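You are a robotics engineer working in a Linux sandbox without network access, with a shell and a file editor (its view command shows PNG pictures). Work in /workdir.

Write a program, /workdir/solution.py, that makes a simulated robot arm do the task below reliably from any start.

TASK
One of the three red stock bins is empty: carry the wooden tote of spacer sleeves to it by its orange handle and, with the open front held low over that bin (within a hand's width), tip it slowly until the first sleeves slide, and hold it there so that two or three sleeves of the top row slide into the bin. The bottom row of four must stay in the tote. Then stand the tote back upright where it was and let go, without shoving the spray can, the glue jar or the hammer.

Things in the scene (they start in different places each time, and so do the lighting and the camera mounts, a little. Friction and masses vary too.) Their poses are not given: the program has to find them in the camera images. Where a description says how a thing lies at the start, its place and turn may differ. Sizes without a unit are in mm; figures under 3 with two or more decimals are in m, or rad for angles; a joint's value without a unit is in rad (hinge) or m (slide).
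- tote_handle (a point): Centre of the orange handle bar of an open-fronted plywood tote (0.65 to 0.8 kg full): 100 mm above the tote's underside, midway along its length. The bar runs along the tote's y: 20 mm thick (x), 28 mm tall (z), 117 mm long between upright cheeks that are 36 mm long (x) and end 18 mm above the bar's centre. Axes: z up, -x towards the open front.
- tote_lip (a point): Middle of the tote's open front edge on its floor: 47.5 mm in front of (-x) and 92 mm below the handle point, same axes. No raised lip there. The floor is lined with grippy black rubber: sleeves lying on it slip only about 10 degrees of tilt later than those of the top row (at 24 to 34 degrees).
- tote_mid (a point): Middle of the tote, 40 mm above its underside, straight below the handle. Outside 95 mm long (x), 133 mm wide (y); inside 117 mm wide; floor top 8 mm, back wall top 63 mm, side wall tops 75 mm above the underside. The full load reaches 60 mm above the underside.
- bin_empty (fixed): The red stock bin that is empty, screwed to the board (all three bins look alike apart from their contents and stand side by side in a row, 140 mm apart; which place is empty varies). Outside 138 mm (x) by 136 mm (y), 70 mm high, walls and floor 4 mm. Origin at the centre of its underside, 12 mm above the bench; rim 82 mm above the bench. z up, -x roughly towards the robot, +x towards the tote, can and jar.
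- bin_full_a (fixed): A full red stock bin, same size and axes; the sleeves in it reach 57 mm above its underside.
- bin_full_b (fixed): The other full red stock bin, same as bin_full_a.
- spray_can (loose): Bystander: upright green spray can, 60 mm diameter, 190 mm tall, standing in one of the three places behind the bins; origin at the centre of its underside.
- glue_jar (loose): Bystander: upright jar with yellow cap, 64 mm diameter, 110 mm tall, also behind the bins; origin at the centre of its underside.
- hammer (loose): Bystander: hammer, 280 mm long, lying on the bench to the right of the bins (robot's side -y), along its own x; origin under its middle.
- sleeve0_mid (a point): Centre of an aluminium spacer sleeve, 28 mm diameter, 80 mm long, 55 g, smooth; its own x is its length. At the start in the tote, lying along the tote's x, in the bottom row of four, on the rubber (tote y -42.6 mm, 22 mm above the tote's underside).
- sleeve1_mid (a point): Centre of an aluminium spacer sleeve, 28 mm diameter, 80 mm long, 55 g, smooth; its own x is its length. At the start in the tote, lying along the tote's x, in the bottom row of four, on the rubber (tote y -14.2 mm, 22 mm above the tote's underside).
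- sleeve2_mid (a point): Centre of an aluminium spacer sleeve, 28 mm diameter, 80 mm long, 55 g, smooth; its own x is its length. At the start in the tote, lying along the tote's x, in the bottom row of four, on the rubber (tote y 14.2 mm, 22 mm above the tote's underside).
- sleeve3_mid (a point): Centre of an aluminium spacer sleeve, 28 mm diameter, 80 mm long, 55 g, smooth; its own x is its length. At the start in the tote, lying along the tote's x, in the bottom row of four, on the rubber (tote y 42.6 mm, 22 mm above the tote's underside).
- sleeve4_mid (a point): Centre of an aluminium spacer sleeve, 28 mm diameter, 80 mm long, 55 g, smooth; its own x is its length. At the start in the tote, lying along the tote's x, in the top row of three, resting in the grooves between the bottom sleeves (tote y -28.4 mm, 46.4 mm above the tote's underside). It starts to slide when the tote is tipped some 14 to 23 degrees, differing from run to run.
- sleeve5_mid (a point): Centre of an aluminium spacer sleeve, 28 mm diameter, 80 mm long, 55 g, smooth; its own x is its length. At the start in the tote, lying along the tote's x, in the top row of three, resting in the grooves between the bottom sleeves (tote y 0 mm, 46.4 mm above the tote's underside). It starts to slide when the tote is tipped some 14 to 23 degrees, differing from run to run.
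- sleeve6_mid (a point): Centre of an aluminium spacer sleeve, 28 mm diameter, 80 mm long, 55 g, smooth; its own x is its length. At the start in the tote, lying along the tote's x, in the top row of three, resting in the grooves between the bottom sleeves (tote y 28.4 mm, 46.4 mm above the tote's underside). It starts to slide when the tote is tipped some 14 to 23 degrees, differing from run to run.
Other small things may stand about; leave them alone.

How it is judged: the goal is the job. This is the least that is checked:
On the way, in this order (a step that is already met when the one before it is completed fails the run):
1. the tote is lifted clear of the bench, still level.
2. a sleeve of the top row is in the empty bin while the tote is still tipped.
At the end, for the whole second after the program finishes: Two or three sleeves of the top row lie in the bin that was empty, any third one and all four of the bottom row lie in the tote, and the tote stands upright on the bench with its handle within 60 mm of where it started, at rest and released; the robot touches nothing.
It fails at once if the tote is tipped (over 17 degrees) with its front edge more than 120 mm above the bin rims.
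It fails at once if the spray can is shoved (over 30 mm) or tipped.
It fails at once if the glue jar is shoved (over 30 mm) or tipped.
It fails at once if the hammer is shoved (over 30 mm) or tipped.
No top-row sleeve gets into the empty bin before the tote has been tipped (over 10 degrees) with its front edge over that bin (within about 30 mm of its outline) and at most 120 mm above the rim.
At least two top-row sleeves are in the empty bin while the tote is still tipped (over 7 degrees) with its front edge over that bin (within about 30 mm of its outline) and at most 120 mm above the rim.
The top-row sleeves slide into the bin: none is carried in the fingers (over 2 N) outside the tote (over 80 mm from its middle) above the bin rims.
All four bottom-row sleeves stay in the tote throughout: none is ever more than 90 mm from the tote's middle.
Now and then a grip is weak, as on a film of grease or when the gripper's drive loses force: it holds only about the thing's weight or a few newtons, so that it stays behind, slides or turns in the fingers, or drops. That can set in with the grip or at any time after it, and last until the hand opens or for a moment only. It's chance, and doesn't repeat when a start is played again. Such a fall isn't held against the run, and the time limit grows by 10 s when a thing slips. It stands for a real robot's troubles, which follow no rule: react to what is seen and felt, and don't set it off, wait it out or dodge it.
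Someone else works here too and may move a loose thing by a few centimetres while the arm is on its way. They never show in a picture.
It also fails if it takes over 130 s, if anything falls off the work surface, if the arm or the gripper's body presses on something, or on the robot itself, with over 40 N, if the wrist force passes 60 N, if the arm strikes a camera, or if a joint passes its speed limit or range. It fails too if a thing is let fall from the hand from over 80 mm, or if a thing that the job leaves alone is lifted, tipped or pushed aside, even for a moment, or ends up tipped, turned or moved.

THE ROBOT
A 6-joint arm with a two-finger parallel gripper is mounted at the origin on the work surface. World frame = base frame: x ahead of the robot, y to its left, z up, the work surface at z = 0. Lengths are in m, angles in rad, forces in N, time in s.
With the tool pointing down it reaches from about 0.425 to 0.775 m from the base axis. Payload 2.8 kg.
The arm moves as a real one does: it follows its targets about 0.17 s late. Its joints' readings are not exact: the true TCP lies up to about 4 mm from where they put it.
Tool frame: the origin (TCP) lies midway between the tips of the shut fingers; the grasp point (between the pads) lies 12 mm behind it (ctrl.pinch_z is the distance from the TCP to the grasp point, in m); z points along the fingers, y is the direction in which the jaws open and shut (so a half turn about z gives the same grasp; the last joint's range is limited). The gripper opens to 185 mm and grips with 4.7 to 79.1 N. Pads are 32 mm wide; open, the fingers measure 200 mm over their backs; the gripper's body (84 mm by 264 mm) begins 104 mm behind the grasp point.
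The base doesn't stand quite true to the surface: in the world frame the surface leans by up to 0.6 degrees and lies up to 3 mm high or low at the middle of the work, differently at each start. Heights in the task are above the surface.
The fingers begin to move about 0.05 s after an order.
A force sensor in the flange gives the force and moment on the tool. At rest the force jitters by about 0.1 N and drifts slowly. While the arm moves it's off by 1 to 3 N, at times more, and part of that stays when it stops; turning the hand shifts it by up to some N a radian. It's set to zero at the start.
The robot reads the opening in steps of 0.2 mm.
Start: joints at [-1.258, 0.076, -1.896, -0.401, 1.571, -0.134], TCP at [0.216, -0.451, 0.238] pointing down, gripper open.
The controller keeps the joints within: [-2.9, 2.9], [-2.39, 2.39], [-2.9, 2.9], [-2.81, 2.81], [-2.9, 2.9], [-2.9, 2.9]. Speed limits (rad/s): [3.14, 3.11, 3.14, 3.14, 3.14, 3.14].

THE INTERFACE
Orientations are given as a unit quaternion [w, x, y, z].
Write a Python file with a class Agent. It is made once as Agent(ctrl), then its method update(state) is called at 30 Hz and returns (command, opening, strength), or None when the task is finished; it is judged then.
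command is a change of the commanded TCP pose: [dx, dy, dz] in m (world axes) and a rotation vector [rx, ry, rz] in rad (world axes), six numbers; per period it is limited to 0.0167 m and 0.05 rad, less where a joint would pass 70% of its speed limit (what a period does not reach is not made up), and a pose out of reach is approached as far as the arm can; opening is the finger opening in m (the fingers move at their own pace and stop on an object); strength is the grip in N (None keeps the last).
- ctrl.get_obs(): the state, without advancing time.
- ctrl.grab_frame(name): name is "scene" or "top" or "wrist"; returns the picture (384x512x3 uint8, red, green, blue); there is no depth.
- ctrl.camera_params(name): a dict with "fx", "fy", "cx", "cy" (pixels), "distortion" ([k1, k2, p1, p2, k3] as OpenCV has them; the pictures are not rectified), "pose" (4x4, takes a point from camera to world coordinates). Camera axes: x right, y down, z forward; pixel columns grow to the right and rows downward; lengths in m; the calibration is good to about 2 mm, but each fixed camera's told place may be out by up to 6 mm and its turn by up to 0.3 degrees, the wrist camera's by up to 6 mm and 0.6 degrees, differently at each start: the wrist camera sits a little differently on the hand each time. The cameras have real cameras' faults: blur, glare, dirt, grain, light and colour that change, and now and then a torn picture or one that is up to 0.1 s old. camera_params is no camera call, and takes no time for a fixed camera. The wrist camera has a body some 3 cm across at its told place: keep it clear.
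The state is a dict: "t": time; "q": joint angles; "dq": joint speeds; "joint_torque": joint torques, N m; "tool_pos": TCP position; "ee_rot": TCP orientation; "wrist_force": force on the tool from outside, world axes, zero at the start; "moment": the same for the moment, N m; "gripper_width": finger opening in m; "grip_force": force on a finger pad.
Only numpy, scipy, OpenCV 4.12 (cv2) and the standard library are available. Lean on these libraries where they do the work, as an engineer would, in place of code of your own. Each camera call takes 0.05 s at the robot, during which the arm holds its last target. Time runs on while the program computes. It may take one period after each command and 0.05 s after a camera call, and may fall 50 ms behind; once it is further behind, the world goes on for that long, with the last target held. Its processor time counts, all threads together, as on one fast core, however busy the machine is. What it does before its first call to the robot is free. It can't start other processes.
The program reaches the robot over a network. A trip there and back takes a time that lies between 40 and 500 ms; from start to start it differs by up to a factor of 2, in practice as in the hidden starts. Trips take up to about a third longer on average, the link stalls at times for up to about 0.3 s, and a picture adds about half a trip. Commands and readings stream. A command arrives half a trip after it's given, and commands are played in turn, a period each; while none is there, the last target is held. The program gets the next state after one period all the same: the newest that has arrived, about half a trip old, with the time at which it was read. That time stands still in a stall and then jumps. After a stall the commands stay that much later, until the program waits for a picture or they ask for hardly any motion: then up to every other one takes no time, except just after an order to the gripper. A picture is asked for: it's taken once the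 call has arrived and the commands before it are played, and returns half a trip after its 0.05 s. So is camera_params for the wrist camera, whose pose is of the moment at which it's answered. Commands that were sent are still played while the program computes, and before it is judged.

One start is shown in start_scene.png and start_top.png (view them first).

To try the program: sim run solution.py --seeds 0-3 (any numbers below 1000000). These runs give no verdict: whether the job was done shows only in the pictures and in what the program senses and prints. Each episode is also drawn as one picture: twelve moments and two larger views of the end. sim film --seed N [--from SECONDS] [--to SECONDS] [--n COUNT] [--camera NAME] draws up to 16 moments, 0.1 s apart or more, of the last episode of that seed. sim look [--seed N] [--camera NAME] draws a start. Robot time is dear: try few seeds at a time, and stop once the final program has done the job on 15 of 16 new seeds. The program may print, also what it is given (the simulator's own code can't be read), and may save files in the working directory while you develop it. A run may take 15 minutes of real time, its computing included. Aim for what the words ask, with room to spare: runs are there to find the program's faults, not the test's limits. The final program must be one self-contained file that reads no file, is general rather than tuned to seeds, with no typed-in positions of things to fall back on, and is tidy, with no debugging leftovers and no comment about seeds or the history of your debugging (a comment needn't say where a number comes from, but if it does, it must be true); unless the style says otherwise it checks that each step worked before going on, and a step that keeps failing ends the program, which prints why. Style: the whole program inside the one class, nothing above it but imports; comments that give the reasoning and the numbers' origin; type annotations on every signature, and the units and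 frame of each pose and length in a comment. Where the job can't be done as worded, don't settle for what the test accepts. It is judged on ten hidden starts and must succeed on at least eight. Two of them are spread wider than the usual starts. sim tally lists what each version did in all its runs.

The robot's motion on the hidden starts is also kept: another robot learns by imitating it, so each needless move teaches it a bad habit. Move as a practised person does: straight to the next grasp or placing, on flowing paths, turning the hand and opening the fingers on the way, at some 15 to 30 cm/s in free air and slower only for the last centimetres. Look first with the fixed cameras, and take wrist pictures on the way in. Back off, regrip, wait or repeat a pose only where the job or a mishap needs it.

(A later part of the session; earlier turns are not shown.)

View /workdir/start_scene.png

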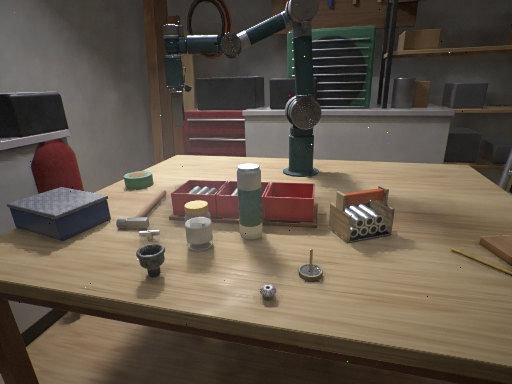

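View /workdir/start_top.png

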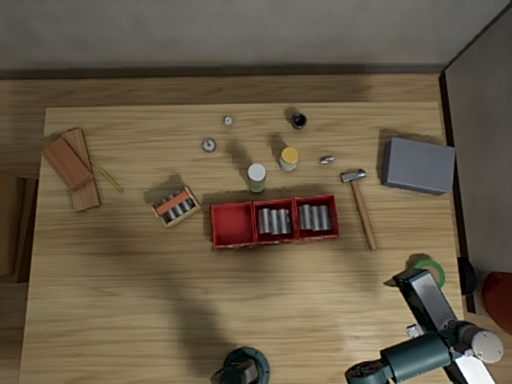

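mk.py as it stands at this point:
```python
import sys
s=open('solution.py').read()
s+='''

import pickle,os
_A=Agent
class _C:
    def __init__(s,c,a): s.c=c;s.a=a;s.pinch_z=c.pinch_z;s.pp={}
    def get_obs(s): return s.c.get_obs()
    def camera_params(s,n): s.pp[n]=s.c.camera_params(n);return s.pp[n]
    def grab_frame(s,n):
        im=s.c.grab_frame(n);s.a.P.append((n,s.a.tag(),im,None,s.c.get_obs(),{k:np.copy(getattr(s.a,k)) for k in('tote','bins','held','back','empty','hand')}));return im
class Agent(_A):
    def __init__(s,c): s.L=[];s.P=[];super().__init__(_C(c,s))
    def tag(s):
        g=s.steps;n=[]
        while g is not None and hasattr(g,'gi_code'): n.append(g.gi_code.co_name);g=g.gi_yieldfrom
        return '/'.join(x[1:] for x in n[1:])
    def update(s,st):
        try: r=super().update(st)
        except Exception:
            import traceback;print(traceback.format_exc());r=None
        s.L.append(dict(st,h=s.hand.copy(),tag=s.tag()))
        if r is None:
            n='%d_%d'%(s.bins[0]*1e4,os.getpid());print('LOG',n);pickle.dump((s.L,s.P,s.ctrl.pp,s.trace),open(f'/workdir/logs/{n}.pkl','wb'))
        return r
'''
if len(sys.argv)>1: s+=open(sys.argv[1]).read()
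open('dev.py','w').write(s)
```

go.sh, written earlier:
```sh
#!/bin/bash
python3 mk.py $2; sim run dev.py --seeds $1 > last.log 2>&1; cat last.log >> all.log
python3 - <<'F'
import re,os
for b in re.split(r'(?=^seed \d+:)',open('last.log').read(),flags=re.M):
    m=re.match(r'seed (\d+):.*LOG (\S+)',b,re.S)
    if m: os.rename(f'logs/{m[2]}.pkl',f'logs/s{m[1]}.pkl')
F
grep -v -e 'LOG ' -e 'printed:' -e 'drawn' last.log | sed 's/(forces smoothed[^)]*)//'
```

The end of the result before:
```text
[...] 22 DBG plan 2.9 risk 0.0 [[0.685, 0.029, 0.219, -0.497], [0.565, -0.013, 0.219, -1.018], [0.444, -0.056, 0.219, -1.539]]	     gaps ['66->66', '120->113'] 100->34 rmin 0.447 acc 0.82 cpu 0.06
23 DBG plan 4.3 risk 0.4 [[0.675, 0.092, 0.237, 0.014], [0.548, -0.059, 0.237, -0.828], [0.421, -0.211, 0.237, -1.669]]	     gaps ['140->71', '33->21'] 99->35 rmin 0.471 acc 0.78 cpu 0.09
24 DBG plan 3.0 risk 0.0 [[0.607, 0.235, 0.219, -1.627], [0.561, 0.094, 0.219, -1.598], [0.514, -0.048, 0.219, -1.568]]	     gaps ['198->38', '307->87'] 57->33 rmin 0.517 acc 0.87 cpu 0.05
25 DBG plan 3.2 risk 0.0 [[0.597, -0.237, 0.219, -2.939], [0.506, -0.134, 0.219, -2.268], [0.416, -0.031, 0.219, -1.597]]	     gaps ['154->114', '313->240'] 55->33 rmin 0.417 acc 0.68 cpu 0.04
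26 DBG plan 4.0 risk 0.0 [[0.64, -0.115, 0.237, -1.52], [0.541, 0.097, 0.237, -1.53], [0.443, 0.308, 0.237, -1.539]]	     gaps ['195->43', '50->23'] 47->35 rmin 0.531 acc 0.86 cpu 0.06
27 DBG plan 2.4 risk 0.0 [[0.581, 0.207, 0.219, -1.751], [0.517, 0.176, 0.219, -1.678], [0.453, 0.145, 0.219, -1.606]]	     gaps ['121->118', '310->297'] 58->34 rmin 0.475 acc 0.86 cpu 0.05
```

```bash
cd /workdir; ./go.sh 10-17 | grep -v -e 'DBG can' -e 'DBG jar' -e 'DBG bins' -e 'DBG vote' -e 'DBG tote'
cat > show.py <<'E'
import pickle,sys,cv2,numpy as np
O=[]
for s in sys.argv[1:]:
    P=[p for p in pickle.load(open(f'logs/s{s}.pkl','rb'))[1] if p[0]=='wrist']
    h=[p for p in P if 'pour' in p[1]] or P
    im=np.hstack([h[-1][2][90:270,60:450,::-1],P[-1][2][90:270,180:330,::-1]]).copy();cv2.putText(im,s,(4,20),0,.7,(255,0,0),2);O.append(im)
O+=[O[0]*0]*(-len(O)%3)
cv2.imwrite('m.png',np.vstack([np.hstack(O[i:i+3]) for i in range(0,len(O),3)]))
E
python3 show.py {10..17}
```

View /workdir/m.png

```text
seed 10: ran (26.75 s, 0.39 s of it while the program computed)
  peaks : {'wrist_N': 13.15, 'joint_speed': 0.3}
    DBG sight [0.6463 0.1793 0.1    0.0045 0.     0.    ] q 0.88 d [-0.008  -0.0017  0.      0.0242  0.      0.    ]
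    DBG track can [ 0.001 -0.002] 0.064
    DBG track jar [0.001 0.001] 0.102
    DBG record [-0.0025  0.0003] q 0.99
    DBG plan 3.5 risk 0.0 [[0.646, 0.179, 0.219, 0.005], [0.555, 0.115, 0.219, -0.833], [0.463, 0.05, 0.219, -1.67]]
    DBG hold [ 0.      0.      0.0006  0.      0.     -0.0044] q 0.96
    DBG open 0.012 0.142
    DBG refine [-0.0046  0.0058  0.    ] -0.003 q 0.75
    DBG track can [ 0.001 -0.002] 0.064
    DBG track jar [0.001 0.001] 0.103
    Held at 22.3 degrees: about 2.7 sleeves lighter, 55% of the bin's floor covered (before: 0%).
    DBG plan 4.6 risk 0.0 [[0.463, 0.098, 0.219, -1.67], [0.556, 0.139, 0.219, -0.833], [0.649, 0.179, 0.219, 0.005]]
    DBG sight [0.647  0.1772 0.1    0.0087 0.     0.    ] q 0.89 d [ 0.0007 -0.0021  0.001   0.0041  0.      0.    ]
    Done: sleeves poured, tote back in its place.
seed 11: ran (26.07 s, 0.31 s of it while the program computed)
  peaks : {'wrist_N': 10.28, 'joint_speed': 0.33}
    DBG sight [ 0.6129  0.1313  0.1    -2.6016  0.      0.    ] q 0.87 d [-0.0008  0.0021  0.      0.0153  0.      0.    ]
    DBG track can [0.001 0.001] 0.055
    DBG track jar [0.001 0.001] 0.070
    DBG record [0.0039 0.    ] q 0.95
    DBG plan 2.8 risk 0.0 [[0.613, 0.131, 0.219, -2.602], [0.53, 0.135, 0.219, -2.148], [0.448, 0.139, 0.219, -1.694]]
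    DBG hold [0.     0.     0.0007 0.     0.     0.0067] q 0.96
    DBG open 0.002 0.125
    DBG refine [ 0.0006 -0.0036  0.    ] 0.000 q 0.72
    DBG track can [-0.002  0.001] 0.055
    DBG track jar [0.001 0.001] 0.072
    Held at 20.4 degrees: about 2.9 sleeves lighter, 50% of the bin's floor covered (before: 0%).
    DBG plan 3.7 risk 0.0 [[0.443, 0.096, 0.219, -1.694], [0.53, 0.115, 0.219, -2.148], [0.616, 0.133, 0.219, -2.602]]
    DBG sight [ 0.6128  0.1318  0.1    -2.6     0.      0.    ] q 0.89 d [-0.0002  0.0004  0.001   0.0016  0.      0.    ]
    Done: sleeves poured, tote back in its place.
seed 12: ran (25.22 s, 0.43 s of it while the program computed)
  peaks : {'wrist_N': 9.13, 'joint_speed': 0.43}
    DBG sight [ 0.6369 -0.0711  0.1    -0.6251  0.      0.    ] q 0.88 d [ 0.0003 -0.0011  0.      0.0119  0.      0.    ]
    DBG track can [-0.002  0.001] 0.066
    DBG track jar [0.001 0.001] 0.086
    DBG record [0.0007 0.0007] q 0.99
    DBG plan 2.9 risk 0.0 [[0.637, -0.071, 0.219, -0.625], [0.547, 0.033, 0.219, -1.137], [0.457, 0.137, 0.219, -1.649]]
    DBG hold [ 0.      0.      0.0005  0.      0.     -0.0088] q 0.95
    DBG open 0.016 0.219
    DBG refine [-0.0004  0.0008  0.    ] -0.010 q 0.79
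    DBG track can [0.001 0.001] 0.064
    DBG track jar [0.001 0.001] 0.090
    Held at 22.5 degrees: about 3.0 sleeves lighter, 49% of the bin's floor covered (before: 0%).
    DBG plan 4.0 risk 0.0 [[0.453, 0.095, 0.219, -1.649], [0.545, 0.012, 0.219, -1.137], [0.636, -0.071, 0.219, -0.625]]
    DBG sight [ 0.6364 -0.0718  0.1    -0.6289  0.      0.    ] q 0.90 d [-0.0005 -0.0007  0.001  -0.0038  0.      0.    ]
    Done: sleeves poured, tote back in its place.
seed 13: ran (26.81 s, 0.43 s of it while the program computed)
  peaks : {'wrist_N': 9.22, 'joint_speed': 0.25}
    DBG sight [ 0.5751  0.2803  0.1    -0.095   0.      0.    ] q 0.88 d [-0.0006 -0.0046  0.      0.0363  0.      0.    ]
    DBG track can [0.001 0.001] 0.095
    DBG track jar [0.001 0.001] 0.097
    DBG record [0.0048 0.0006] q 0.97
    DBG plan 3.4 risk 0.0 [[0.575, 0.28, 0.219, -0.095], [0.538, 0.173, 0.219, -0.862], [0.501, 0.065, 0.219, -1.63]]
    DBG hold [ 0.      0.     -0.0008  0.      0.     -0.0058] q 0.95
    DBG open 0.008 0.193
    DBG refine [-0.0057 -0.0082  0.    ] -0.017 q 0.85
    DBG track can [0.001 0.001] 0.094
    DBG track jar [0.001 0.001] 0.099
    Held at 19.8 degrees: about 2.8 sleeves lighter, 32% of the bin's floor covered (before: 0%).
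    DBG plan 4.3 risk 0.0 [[0.493, 0.02, 0.219, -1.63], [0.532, 0.15, 0.219, -0.862], [0.57, 0.28, 0.219, -0.095]]
    DBG sight [ 0.5769  0.2787  0.1    -0.0926  0.      0.    ] q 0.89 d [ 0.0019 -0.0016  0.001   0.0024  0.      0.    ]
    Done: sleeves poured, tote back in its place.
seed 14: ran (24.51 s, 0.42 s of it while the program computed)
  peaks : {'wrist_N': 8.99, 'joint_speed': 0.2}
    DBG sight [ 0.6383  0.0939  0.1    -1.4548  0.      0.    ] q 0.90 d [-0.0002 -0.0088  0.     -0.0369  0.      0.    ]
    DBG track can [-0.002  0.004] 0.092
    DBG track jar [-0.002 -0.002] 0.090
    DBG record [0.002  0.0002] q 0.95
    DBG plan 3.2 risk 0.0 [[0.638, 0.094, 0.219, -1.455], [0.521, 0.217, 0.219, -1.467], [0.404, 0.339, 0.219, -1.479]]
    DBG hold [0.     0.     0.0008 0.     0.     0.0025] q 0.98
    DBG open 0.011 0.249
    DBG refine [ 0.0015 -0.005   0.    ] -0.010 q 0.83
    DBG track can [-0.005  0.001] 0.093
    DBG track jar [0.001 0.001] 0.089
    Held at 16.6 degrees: about 3.0 sleeves lighter, 15% of the bin's floor covered (before: 0%).
    DBG plan 3.8 risk 0.0 [[0.408, 0.303, 0.219, -1.479], [0.523, 0.199, 0.219, -1.467], [0.638, 0.096, 0.219, -1.455]]
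    DBG sight [ 0.6389  0.0931  0.1    -1.4526  0.      0.    ] q 0.90 d [ 0.0006 -0.0008  0.001   0.0022  0.      0.    ]
    Done: sleeves poured, tote back in its place.
seed 15: ran (22.82 s, 0.64 s of it while the program computed)
  peaks : {'wrist_N': 9.66, 'joint_speed': 0.27}
    DBG sight [ 0.64   -0.1124  0.1    -1.3454  0.      0.    ] q 0.88 d [ 0.0007  0.0019  0.     -0.0009  0.      0.    ]
    DBG track can [-0.002  0.001] 0.097
    DBG track jar [-0.002  0.004] 0.088
    DBG record [-0.0045  0.0009] q 0.97
    DBG plan 3.2 risk 0.1 [[0.64, -0.112, 0.219, -1.345], [0.564, -0.096, 0.219, -1.429], [0.448, 0.07, 0.219, -1.681]]
    DBG hold [ 0.      0.     -0.0007  0.      0.      0.0036] q 0.97
    DBG open 0.021 0.169
    DBG refine [-0.0001  0.0036  0.    ] -0.004 q 0.79
    DBG track can [-0.002  0.001] 0.096
    DBG track jar [-0.002  0.001] 0.087
    Held at 18.8 degrees: about 2.9 sleeves lighter, 53% of the bin's floor covered (before: 0%).
    DBG plan 3.9 risk 0.0 [[0.444, 0.038, 0.219, -1.681], [0.566, -0.11, 0.219, -1.429], [0.64, -0.117, 0.219, -1.345]]
    DBG sight [ 0.6396 -0.1142  0.1    -1.3511  0.      0.    ] q 0.88 d [-0.0005 -0.0018  0.001  -0.0057  0.      0.    ]
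    Done: sleeves poured, tote back in its place.
seed 16: ran (25.94 s, 0.46 s of it while the program computed)
  peaks : {'wrist_N': 9.74, 'joint_speed': 0.28}
    DBG sight [ 0.6082  0.0093  0.1    -2.7394  0.      0.    ] q 0.91 d [-0.0032  0.0083  0.     -0.0123  0.      0.    ]
    DBG track can [0.004 0.001] 0.026
    DBG track jar [0.004 0.004] 0.055
    DBG record [-0.0001 -0.0004] q 0.96
    DBG plan 3.0 risk 0.0 [[0.608, 0.009, 0.219, -2.739], [0.517, 0.071, 0.219, -2.175], [0.426, 0.132, 0.219, -1.611]]
    DBG hold [ 0.      0.     -0.0007  0.      0.      0.0019] q 0.96
    DBG open 0.017 0.204
    DBG refine [-0.0019  0.0078  0.    ] -0.004 q 0.65
    DBG track can [0.001 0.001] 0.028
    DBG track jar [ 0.001 -0.002] 0.071
    Held at 21.9 degrees: about 3.0 sleeves lighter, 55% of the bin's floor covered (before: 0%).
    DBG plan 4.0 risk 0.0 [[0.422, 0.099, 0.219, -1.611], [0.515, 0.054, 0.219, -2.175], [0.608, 0.009, 0.219, -2.739]]
    DBG sight [ 0.6087  0.0099  0.1    -2.7482  0.      0.    ] q 0.90 d [ 0.0005  0.0005  0.001  -0.0088  0.      0.    ]
    Done: sleeves poured, tote back in its place.
seed 17: ran (23.68 s, 0.38 s of it while the program computed)
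  peaks : {'wrist_N': 9.98, 'joint_speed': 0.28}
    DBG sight [ 0.6326  0.1206  0.1    -1.381   0.      0.    ] q 0.89 d [ 0.0069 -0.0053  0.     -0.0196  0.      0.    ]
    DBG track can [-0.002 -0.002] 0.067
    DBG track jar [0.001 0.001] 0.077
    DBG record [ 0.0004 -0.0003] q 0.98
    DBG plan 3.7 risk 1.0 [[0.633, 0.121, 0.219, -1.381], [0.529, 0.149, 0.219, -1.497], [0.426, 0.177, 0.219, -1.613]]
    DBG hold [ 0.      0.     -0.0006  0.      0.      0.0059] q 0.99
    DBG open 0.014 0.200
    DBG refine [ 0.0009 -0.0095  0.    ] -0.002 q 0.84
    DBG track can [-0.002 -0.002] 0.076
    DBG track jar [0.001 0.001] 0.088
    Held at 18.9 degrees: about 2.4 sleeves lighter, 47% of the bin's floor covered (before: 0%).
    DBG plan 4.5 risk 0.9 [[0.426, 0.132, 0.219, -1.613], [0.529, 0.127, 0.219, -1.497], [0.633, 0.121, 0.219, -1.381]]
    DBG sight [ 0.6334  0.12    0.1    -1.3877  0.      0.    ] q 0.89 d [ 0.0008 -0.0006  0.001  -0.0067  0.      0.    ]
    Done: sleeves poured, tote back in its place.
8 run
```

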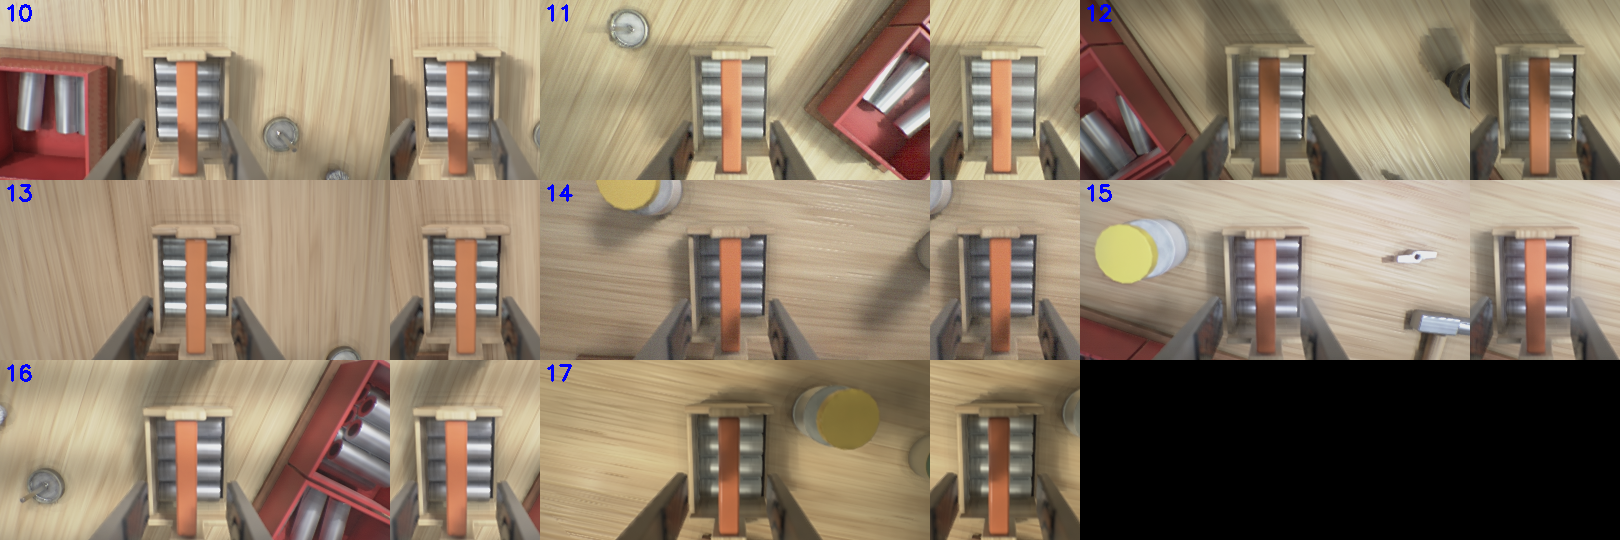

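```bash
cd /workdir; sed -i "s/if 'pour' in p\[1\]/if abs(p[5]['hand'][4])>.15/" show.py; python3 show.py {10..17}; cp m.png m2.png
cat > inj.txt <<'E'
_B=Agent
class Agent(_B):
    n=0;done=False;fake=False
    def _survey(s):
        super()._survey()
        if MODE=='moved': s.tote=s.tote+[.025,-.03,0,.25,0,0]
        if MODE=='flip': s.back*=-1
    def _plan(s,goals):
        if MODE=='radial' and len(goals)>1: goals=goals[1:]
        return super()._plan(goals)
    def update(s,st):
        if MODE=='behind' and not s.done and s.opening==0 and st['gripper_width']<.024: st=dict(st,grip_force=50.)
        r=super().update(st)
        if r is None or s.done: return r
        c,o,f=r;tag=s.tag();h=s.hand;d=np.linalg.norm(h[:2]-s.home[:2])
        if MODE=='behind' and o==0:
            if h[2]<.135: o=.0225
            else: s.done=True
        go={'lift':'deliver' in tag and h[2]>.14,'carry':'deliver' in tag and d>.13,'pour':abs(h[4])>.21,'return':'put_back' in tag and d<.03 and h[2]<.17,
            'arrive':tag=='deliver/wait','weak':'deliver' in tag and d>.05,'weakpour':abs(h[4])>.21}.get(MODE)
        if go or s.n:
            s.n+=1
            if MODE.startswith('weak'):
                if o>0: s.done=True
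                else: f=4.7
            else:
                if s.n<7: o=.026
                else: s.done=True
        return c,o,f
E
cat > inj.sh <<'E'
#!/bin/bash
for ms in "$@"; do m=${ms%:*}; sd=${ms#*:}
(echo "MODE='$m'"; cat inj.txt) > inj_$m.txt; python3 mk.py inj_$m.txt; cp dev.py dev_$m.py; rm inj_$m.txt
sim run dev_$m.py --seeds $sd-$sd > inj_$m.log 2>&1
n=$(grep -o 'LOG .*' inj_$m.log | cut -c5-); mv logs/$n.pkl logs/s$m.pkl; echo "=== $m"; grep -v -e 'DBG can' -e 'DBG jar' -e 'DBG bins' -e 'DBG vote' -e 'DBG tote' -e 'DBG track' -e LOG -e printed: -e 'DBG plan' -e 'DBG refine' -e 'DBG record' inj_$m.log | sed 's/(forces smoothed[^)]*)//'; rm dev_$m.py inj_$m.log
done
E
chmod +x inj.sh; ./inj.sh behind:18 lift:19 moved:20 flip:21 weak:22 pour:23
```

View /workdir/m2.png

```text
=== behind
seed 18: ran (36.68 s, 0.37 s of it while the program computed)
  peaks : {'wrist_N': 4.51, 'joint_speed': 0.21}
    DBG sight [ 0.657  -0.1486  0.1    -2.7321  0.      0.    ] q 0.88 d [-0.0066 -0.      0.     -0.0299  0.      0.    ]
    Grip weak at 11.4 s: looking for the tote.
    DBG sight [ 0.6547 -0.1483  0.1    -2.7343  0.      0.    ] q 0.87 d [-0.0023  0.0003  0.0119 -0.0022  0.      0.    ]
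    Grip weak at 18.7 s: looking for the tote.
    DBG sight [ 0.6542 -0.1494  0.1    -2.7374  0.      0.    ] q 0.87 d [-0.0029 -0.0008  0.0119 -0.0053  0.      0.    ]
    Grip weak at 26.1 s: looking for the tote.
    DBG sight [ 0.6546 -0.1492  0.1    -2.738   0.      0.    ] q 0.87 d [-0.0024 -0.0006  0.0119 -0.0059  0.      0.    ]
    Grip weak at 33.4 s: looking for the tote.
    DBG sight [ 0.6548 -0.1497  0.1    -2.7354  0.      0.    ] q 0.86 d [-0.0023 -0.0011  0.0119 -0.0033  0.      0.    ]
    Stopped: the tote keeps slipping
seed 18 drawn, picture: /workdir/pics/film_48_18.png
1 run
=== lift
seed 19: ran (32.04 s, 1.06 s of it while the program computed)
  peaks : {'wrist_N': 10.68, 'joint_speed': 0.24}
    DBG sight [ 0.5679  0.2218  0.1    -0.3187  0.      0.    ] q 0.88 d [-0.0051 -0.0038  0.     -0.0095  0.      0.    ]
    Grip lost at 9.5 s: looking for the tote.
    DBG fallen [[ 0.56   0.22   0.103 -0.329  0.003  0.008]
     [ 0.561  0.221  0.104 -0.33   0.002  0.011]
     [ 0.563  0.225  0.135 -0.331  0.016  0.104]] [1.   1.   0.94]
    DBG sight [ 0.5606  0.2215  0.1    -0.3241  0.      0.    ] q 0.88 d [-0.0055  0.0006 -0.0419 -0.0049 -0.0058  0.0016]
    DBG fallen [[ 0.561  0.221  0.104 -0.33  -0.012  0.013]
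     [ 0.561  0.221  0.104 -0.33  -0.011  0.013]
     [ 0.564  0.227  0.135 -0.353 -0.042  0.125]] [1.   1.   0.94]
    DBG sight [ 0.5609  0.2209  0.1    -0.3279  0.      0.    ] q 0.88 d [ 0.0003 -0.0006  0.     -0.0039  0.      0.    ]
    DBG hold [ 0.      0.     -0.0018  0.      0.     -0.0036] q 0.95
    DBG open 0.011 0.188
    Held at 20.0 degrees: about 2.8 sleeves lighter, 55% of the bin's floor covered (before: 0%).
    DBG sight [ 0.5687  0.2225  0.1    -0.3197  0.      0.    ] q 0.90 d [ 0.0008  0.0007  0.001  -0.001   0.      0.    ]
    Done: sleeves poured, tote back in its place.
seed 19 drawn, picture: /workdir/pics/film_49_19.png
1 run
=== moved
seed 20: ran (28.27 s, 0.47 s of it while the program computed)
  peaks : {'wrist_N': 8.69, 'joint_speed': 0.29}
    DBG sight [ 0.5687  0.2745  0.1    -2.1393  0.      0.    ] q 0.85 d [-0.0254  0.0307  0.     -0.2395  0.      0.    ]
    DBG sight [ 0.566   0.2774  0.1    -2.1432  0.      0.    ] q 0.90 d [-0.0027  0.003   0.     -0.0039  0.      0.    ]
    DBG hold [0.     0.     0.0006 0.     0.     0.001 ] q 0.96
    DBG open 0.031 0.176
    Held at 18.3 degrees: about 2.9 sleeves lighter, 55% of the bin's floor covered (before: 0%).
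    DBG sight [ 0.5661  0.278   0.1    -2.1407  0.      0.    ] q 0.89 d [0.0002 0.0006 0.001  0.0025 0.     0.    ]
    Done: sleeves poured, tote back in its place.
seed 20 drawn, picture: /workdir/pics/film_50_20.png
1 run
=== flip
seed 21: ran (26.71 s, 0.4 s of it while the program computed)
  peaks : {'wrist_N': 8.82, 'joint_speed': 0.41}
    DBG sight [ 0.6372 -0.0065  0.1    -0.7137  0.      0.    ] q 0.90 d [ 0.     -0.004   0.      0.0104  0.      0.    ]
    DBG hold [ 0.      0.     -0.0029  0.      0.      0.0028] q 0.91
    DBG open 0.207 0.003
    The back wall faces the bin: going to its other side.
    DBG hold [ 0.      0.     -0.0016  0.      0.     -0.0007] q 0.95
    DBG open 0.007 0.178
    Held at 21.3 degrees: about 2.7 sleeves lighter, 48% of the bin's floor covered (before: 0%).
    DBG sight [ 0.6377 -0.0089  0.1    -0.7097  0.      0.    ] q 0.89 d [ 0.0004 -0.0023  0.001   0.0041  0.      0.    ]
    Done: sleeves poured, tote back in its place.
seed 21 drawn, picture: /workdir/pics/film_51_21.png
1 run
=== weak
seed 22: ran (33.42 s, 0.53 s of it while the program computed)
  peaks : {'wrist_N': 14.75, 'joint_speed': 0.29}
    DBG sight [ 0.6882  0.031   0.1    -0.4412  0.      0.    ] q 0.87 d [0.0027 0.002  0.     0.0605 0.     0.    ]
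    Grip weak at 12.6 s: looking for the tote.
    DBG sight [ 0.6897  0.0282  0.1    -0.4357  0.      0.    ] q 0.89 d [ 0.0015 -0.0027  0.0053  0.0055  0.      0.    ]
    DBG hold [ 0.      0.     -0.0021  0.      0.     -0.0006] q 0.95
    DBG open 0.001 0.200
    Held at 20.4 degrees: about 2.5 sleeves lighter, 36% of the bin's floor covered (before: 0%).
    DBG sight [ 0.6884  0.0291  0.1    -0.4347  0.      0.    ] q 0.90 d [ 0.0002 -0.0019  0.001   0.0065  0.      0.    ]
    Done: sleeves poured, tote back in its place.
seed 22 drawn, picture: /workdir/pics/film_52_22.png
1 run
=== pour
seed 23: ran (43.7 s, 0.53 s of it while the program computed)
  peaks : {'wrist_N': 28.57, 'joint_speed': 0.23}
    DBG sight [0.6757 0.0961 0.1    0.0337 0.     0.    ] q 0.77 d [0.0006 0.0034 0.     0.0165 0.     0.    ]
    DBG hold [ 0.      0.      0.0004  0.      0.     -0.0009] q 0.92
    DBG open 0.006 0.230
    Grip weak at 20.8 s: looking for the tote.
    DBG sight [0.6794 0.0932 0.1    0.0243 0.     0.    ] q 0.79 d [ 0.0036 -0.0029  0.0098 -0.0094  0.      0.    ]
    DBG hold [ 0.      0.      0.0007  0.      0.     -0.0014] q 0.91
    DBG open 0.008 0.232
    Held at 18.9 degrees: about 2.7 sleeves lighter, 58% of the bin's floor covered (before: 0%).
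    DBG sight [0.6763 0.0955 0.1    0.0228 0.     0.    ] q 0.79 d [ 0.0006 -0.0006  0.001  -0.0109  0.      0.    ]
    Done: sleeves poured, tote back in its place.
seed 23 drawn, picture: /workdir/pics/film_53_23.png
1 run
```

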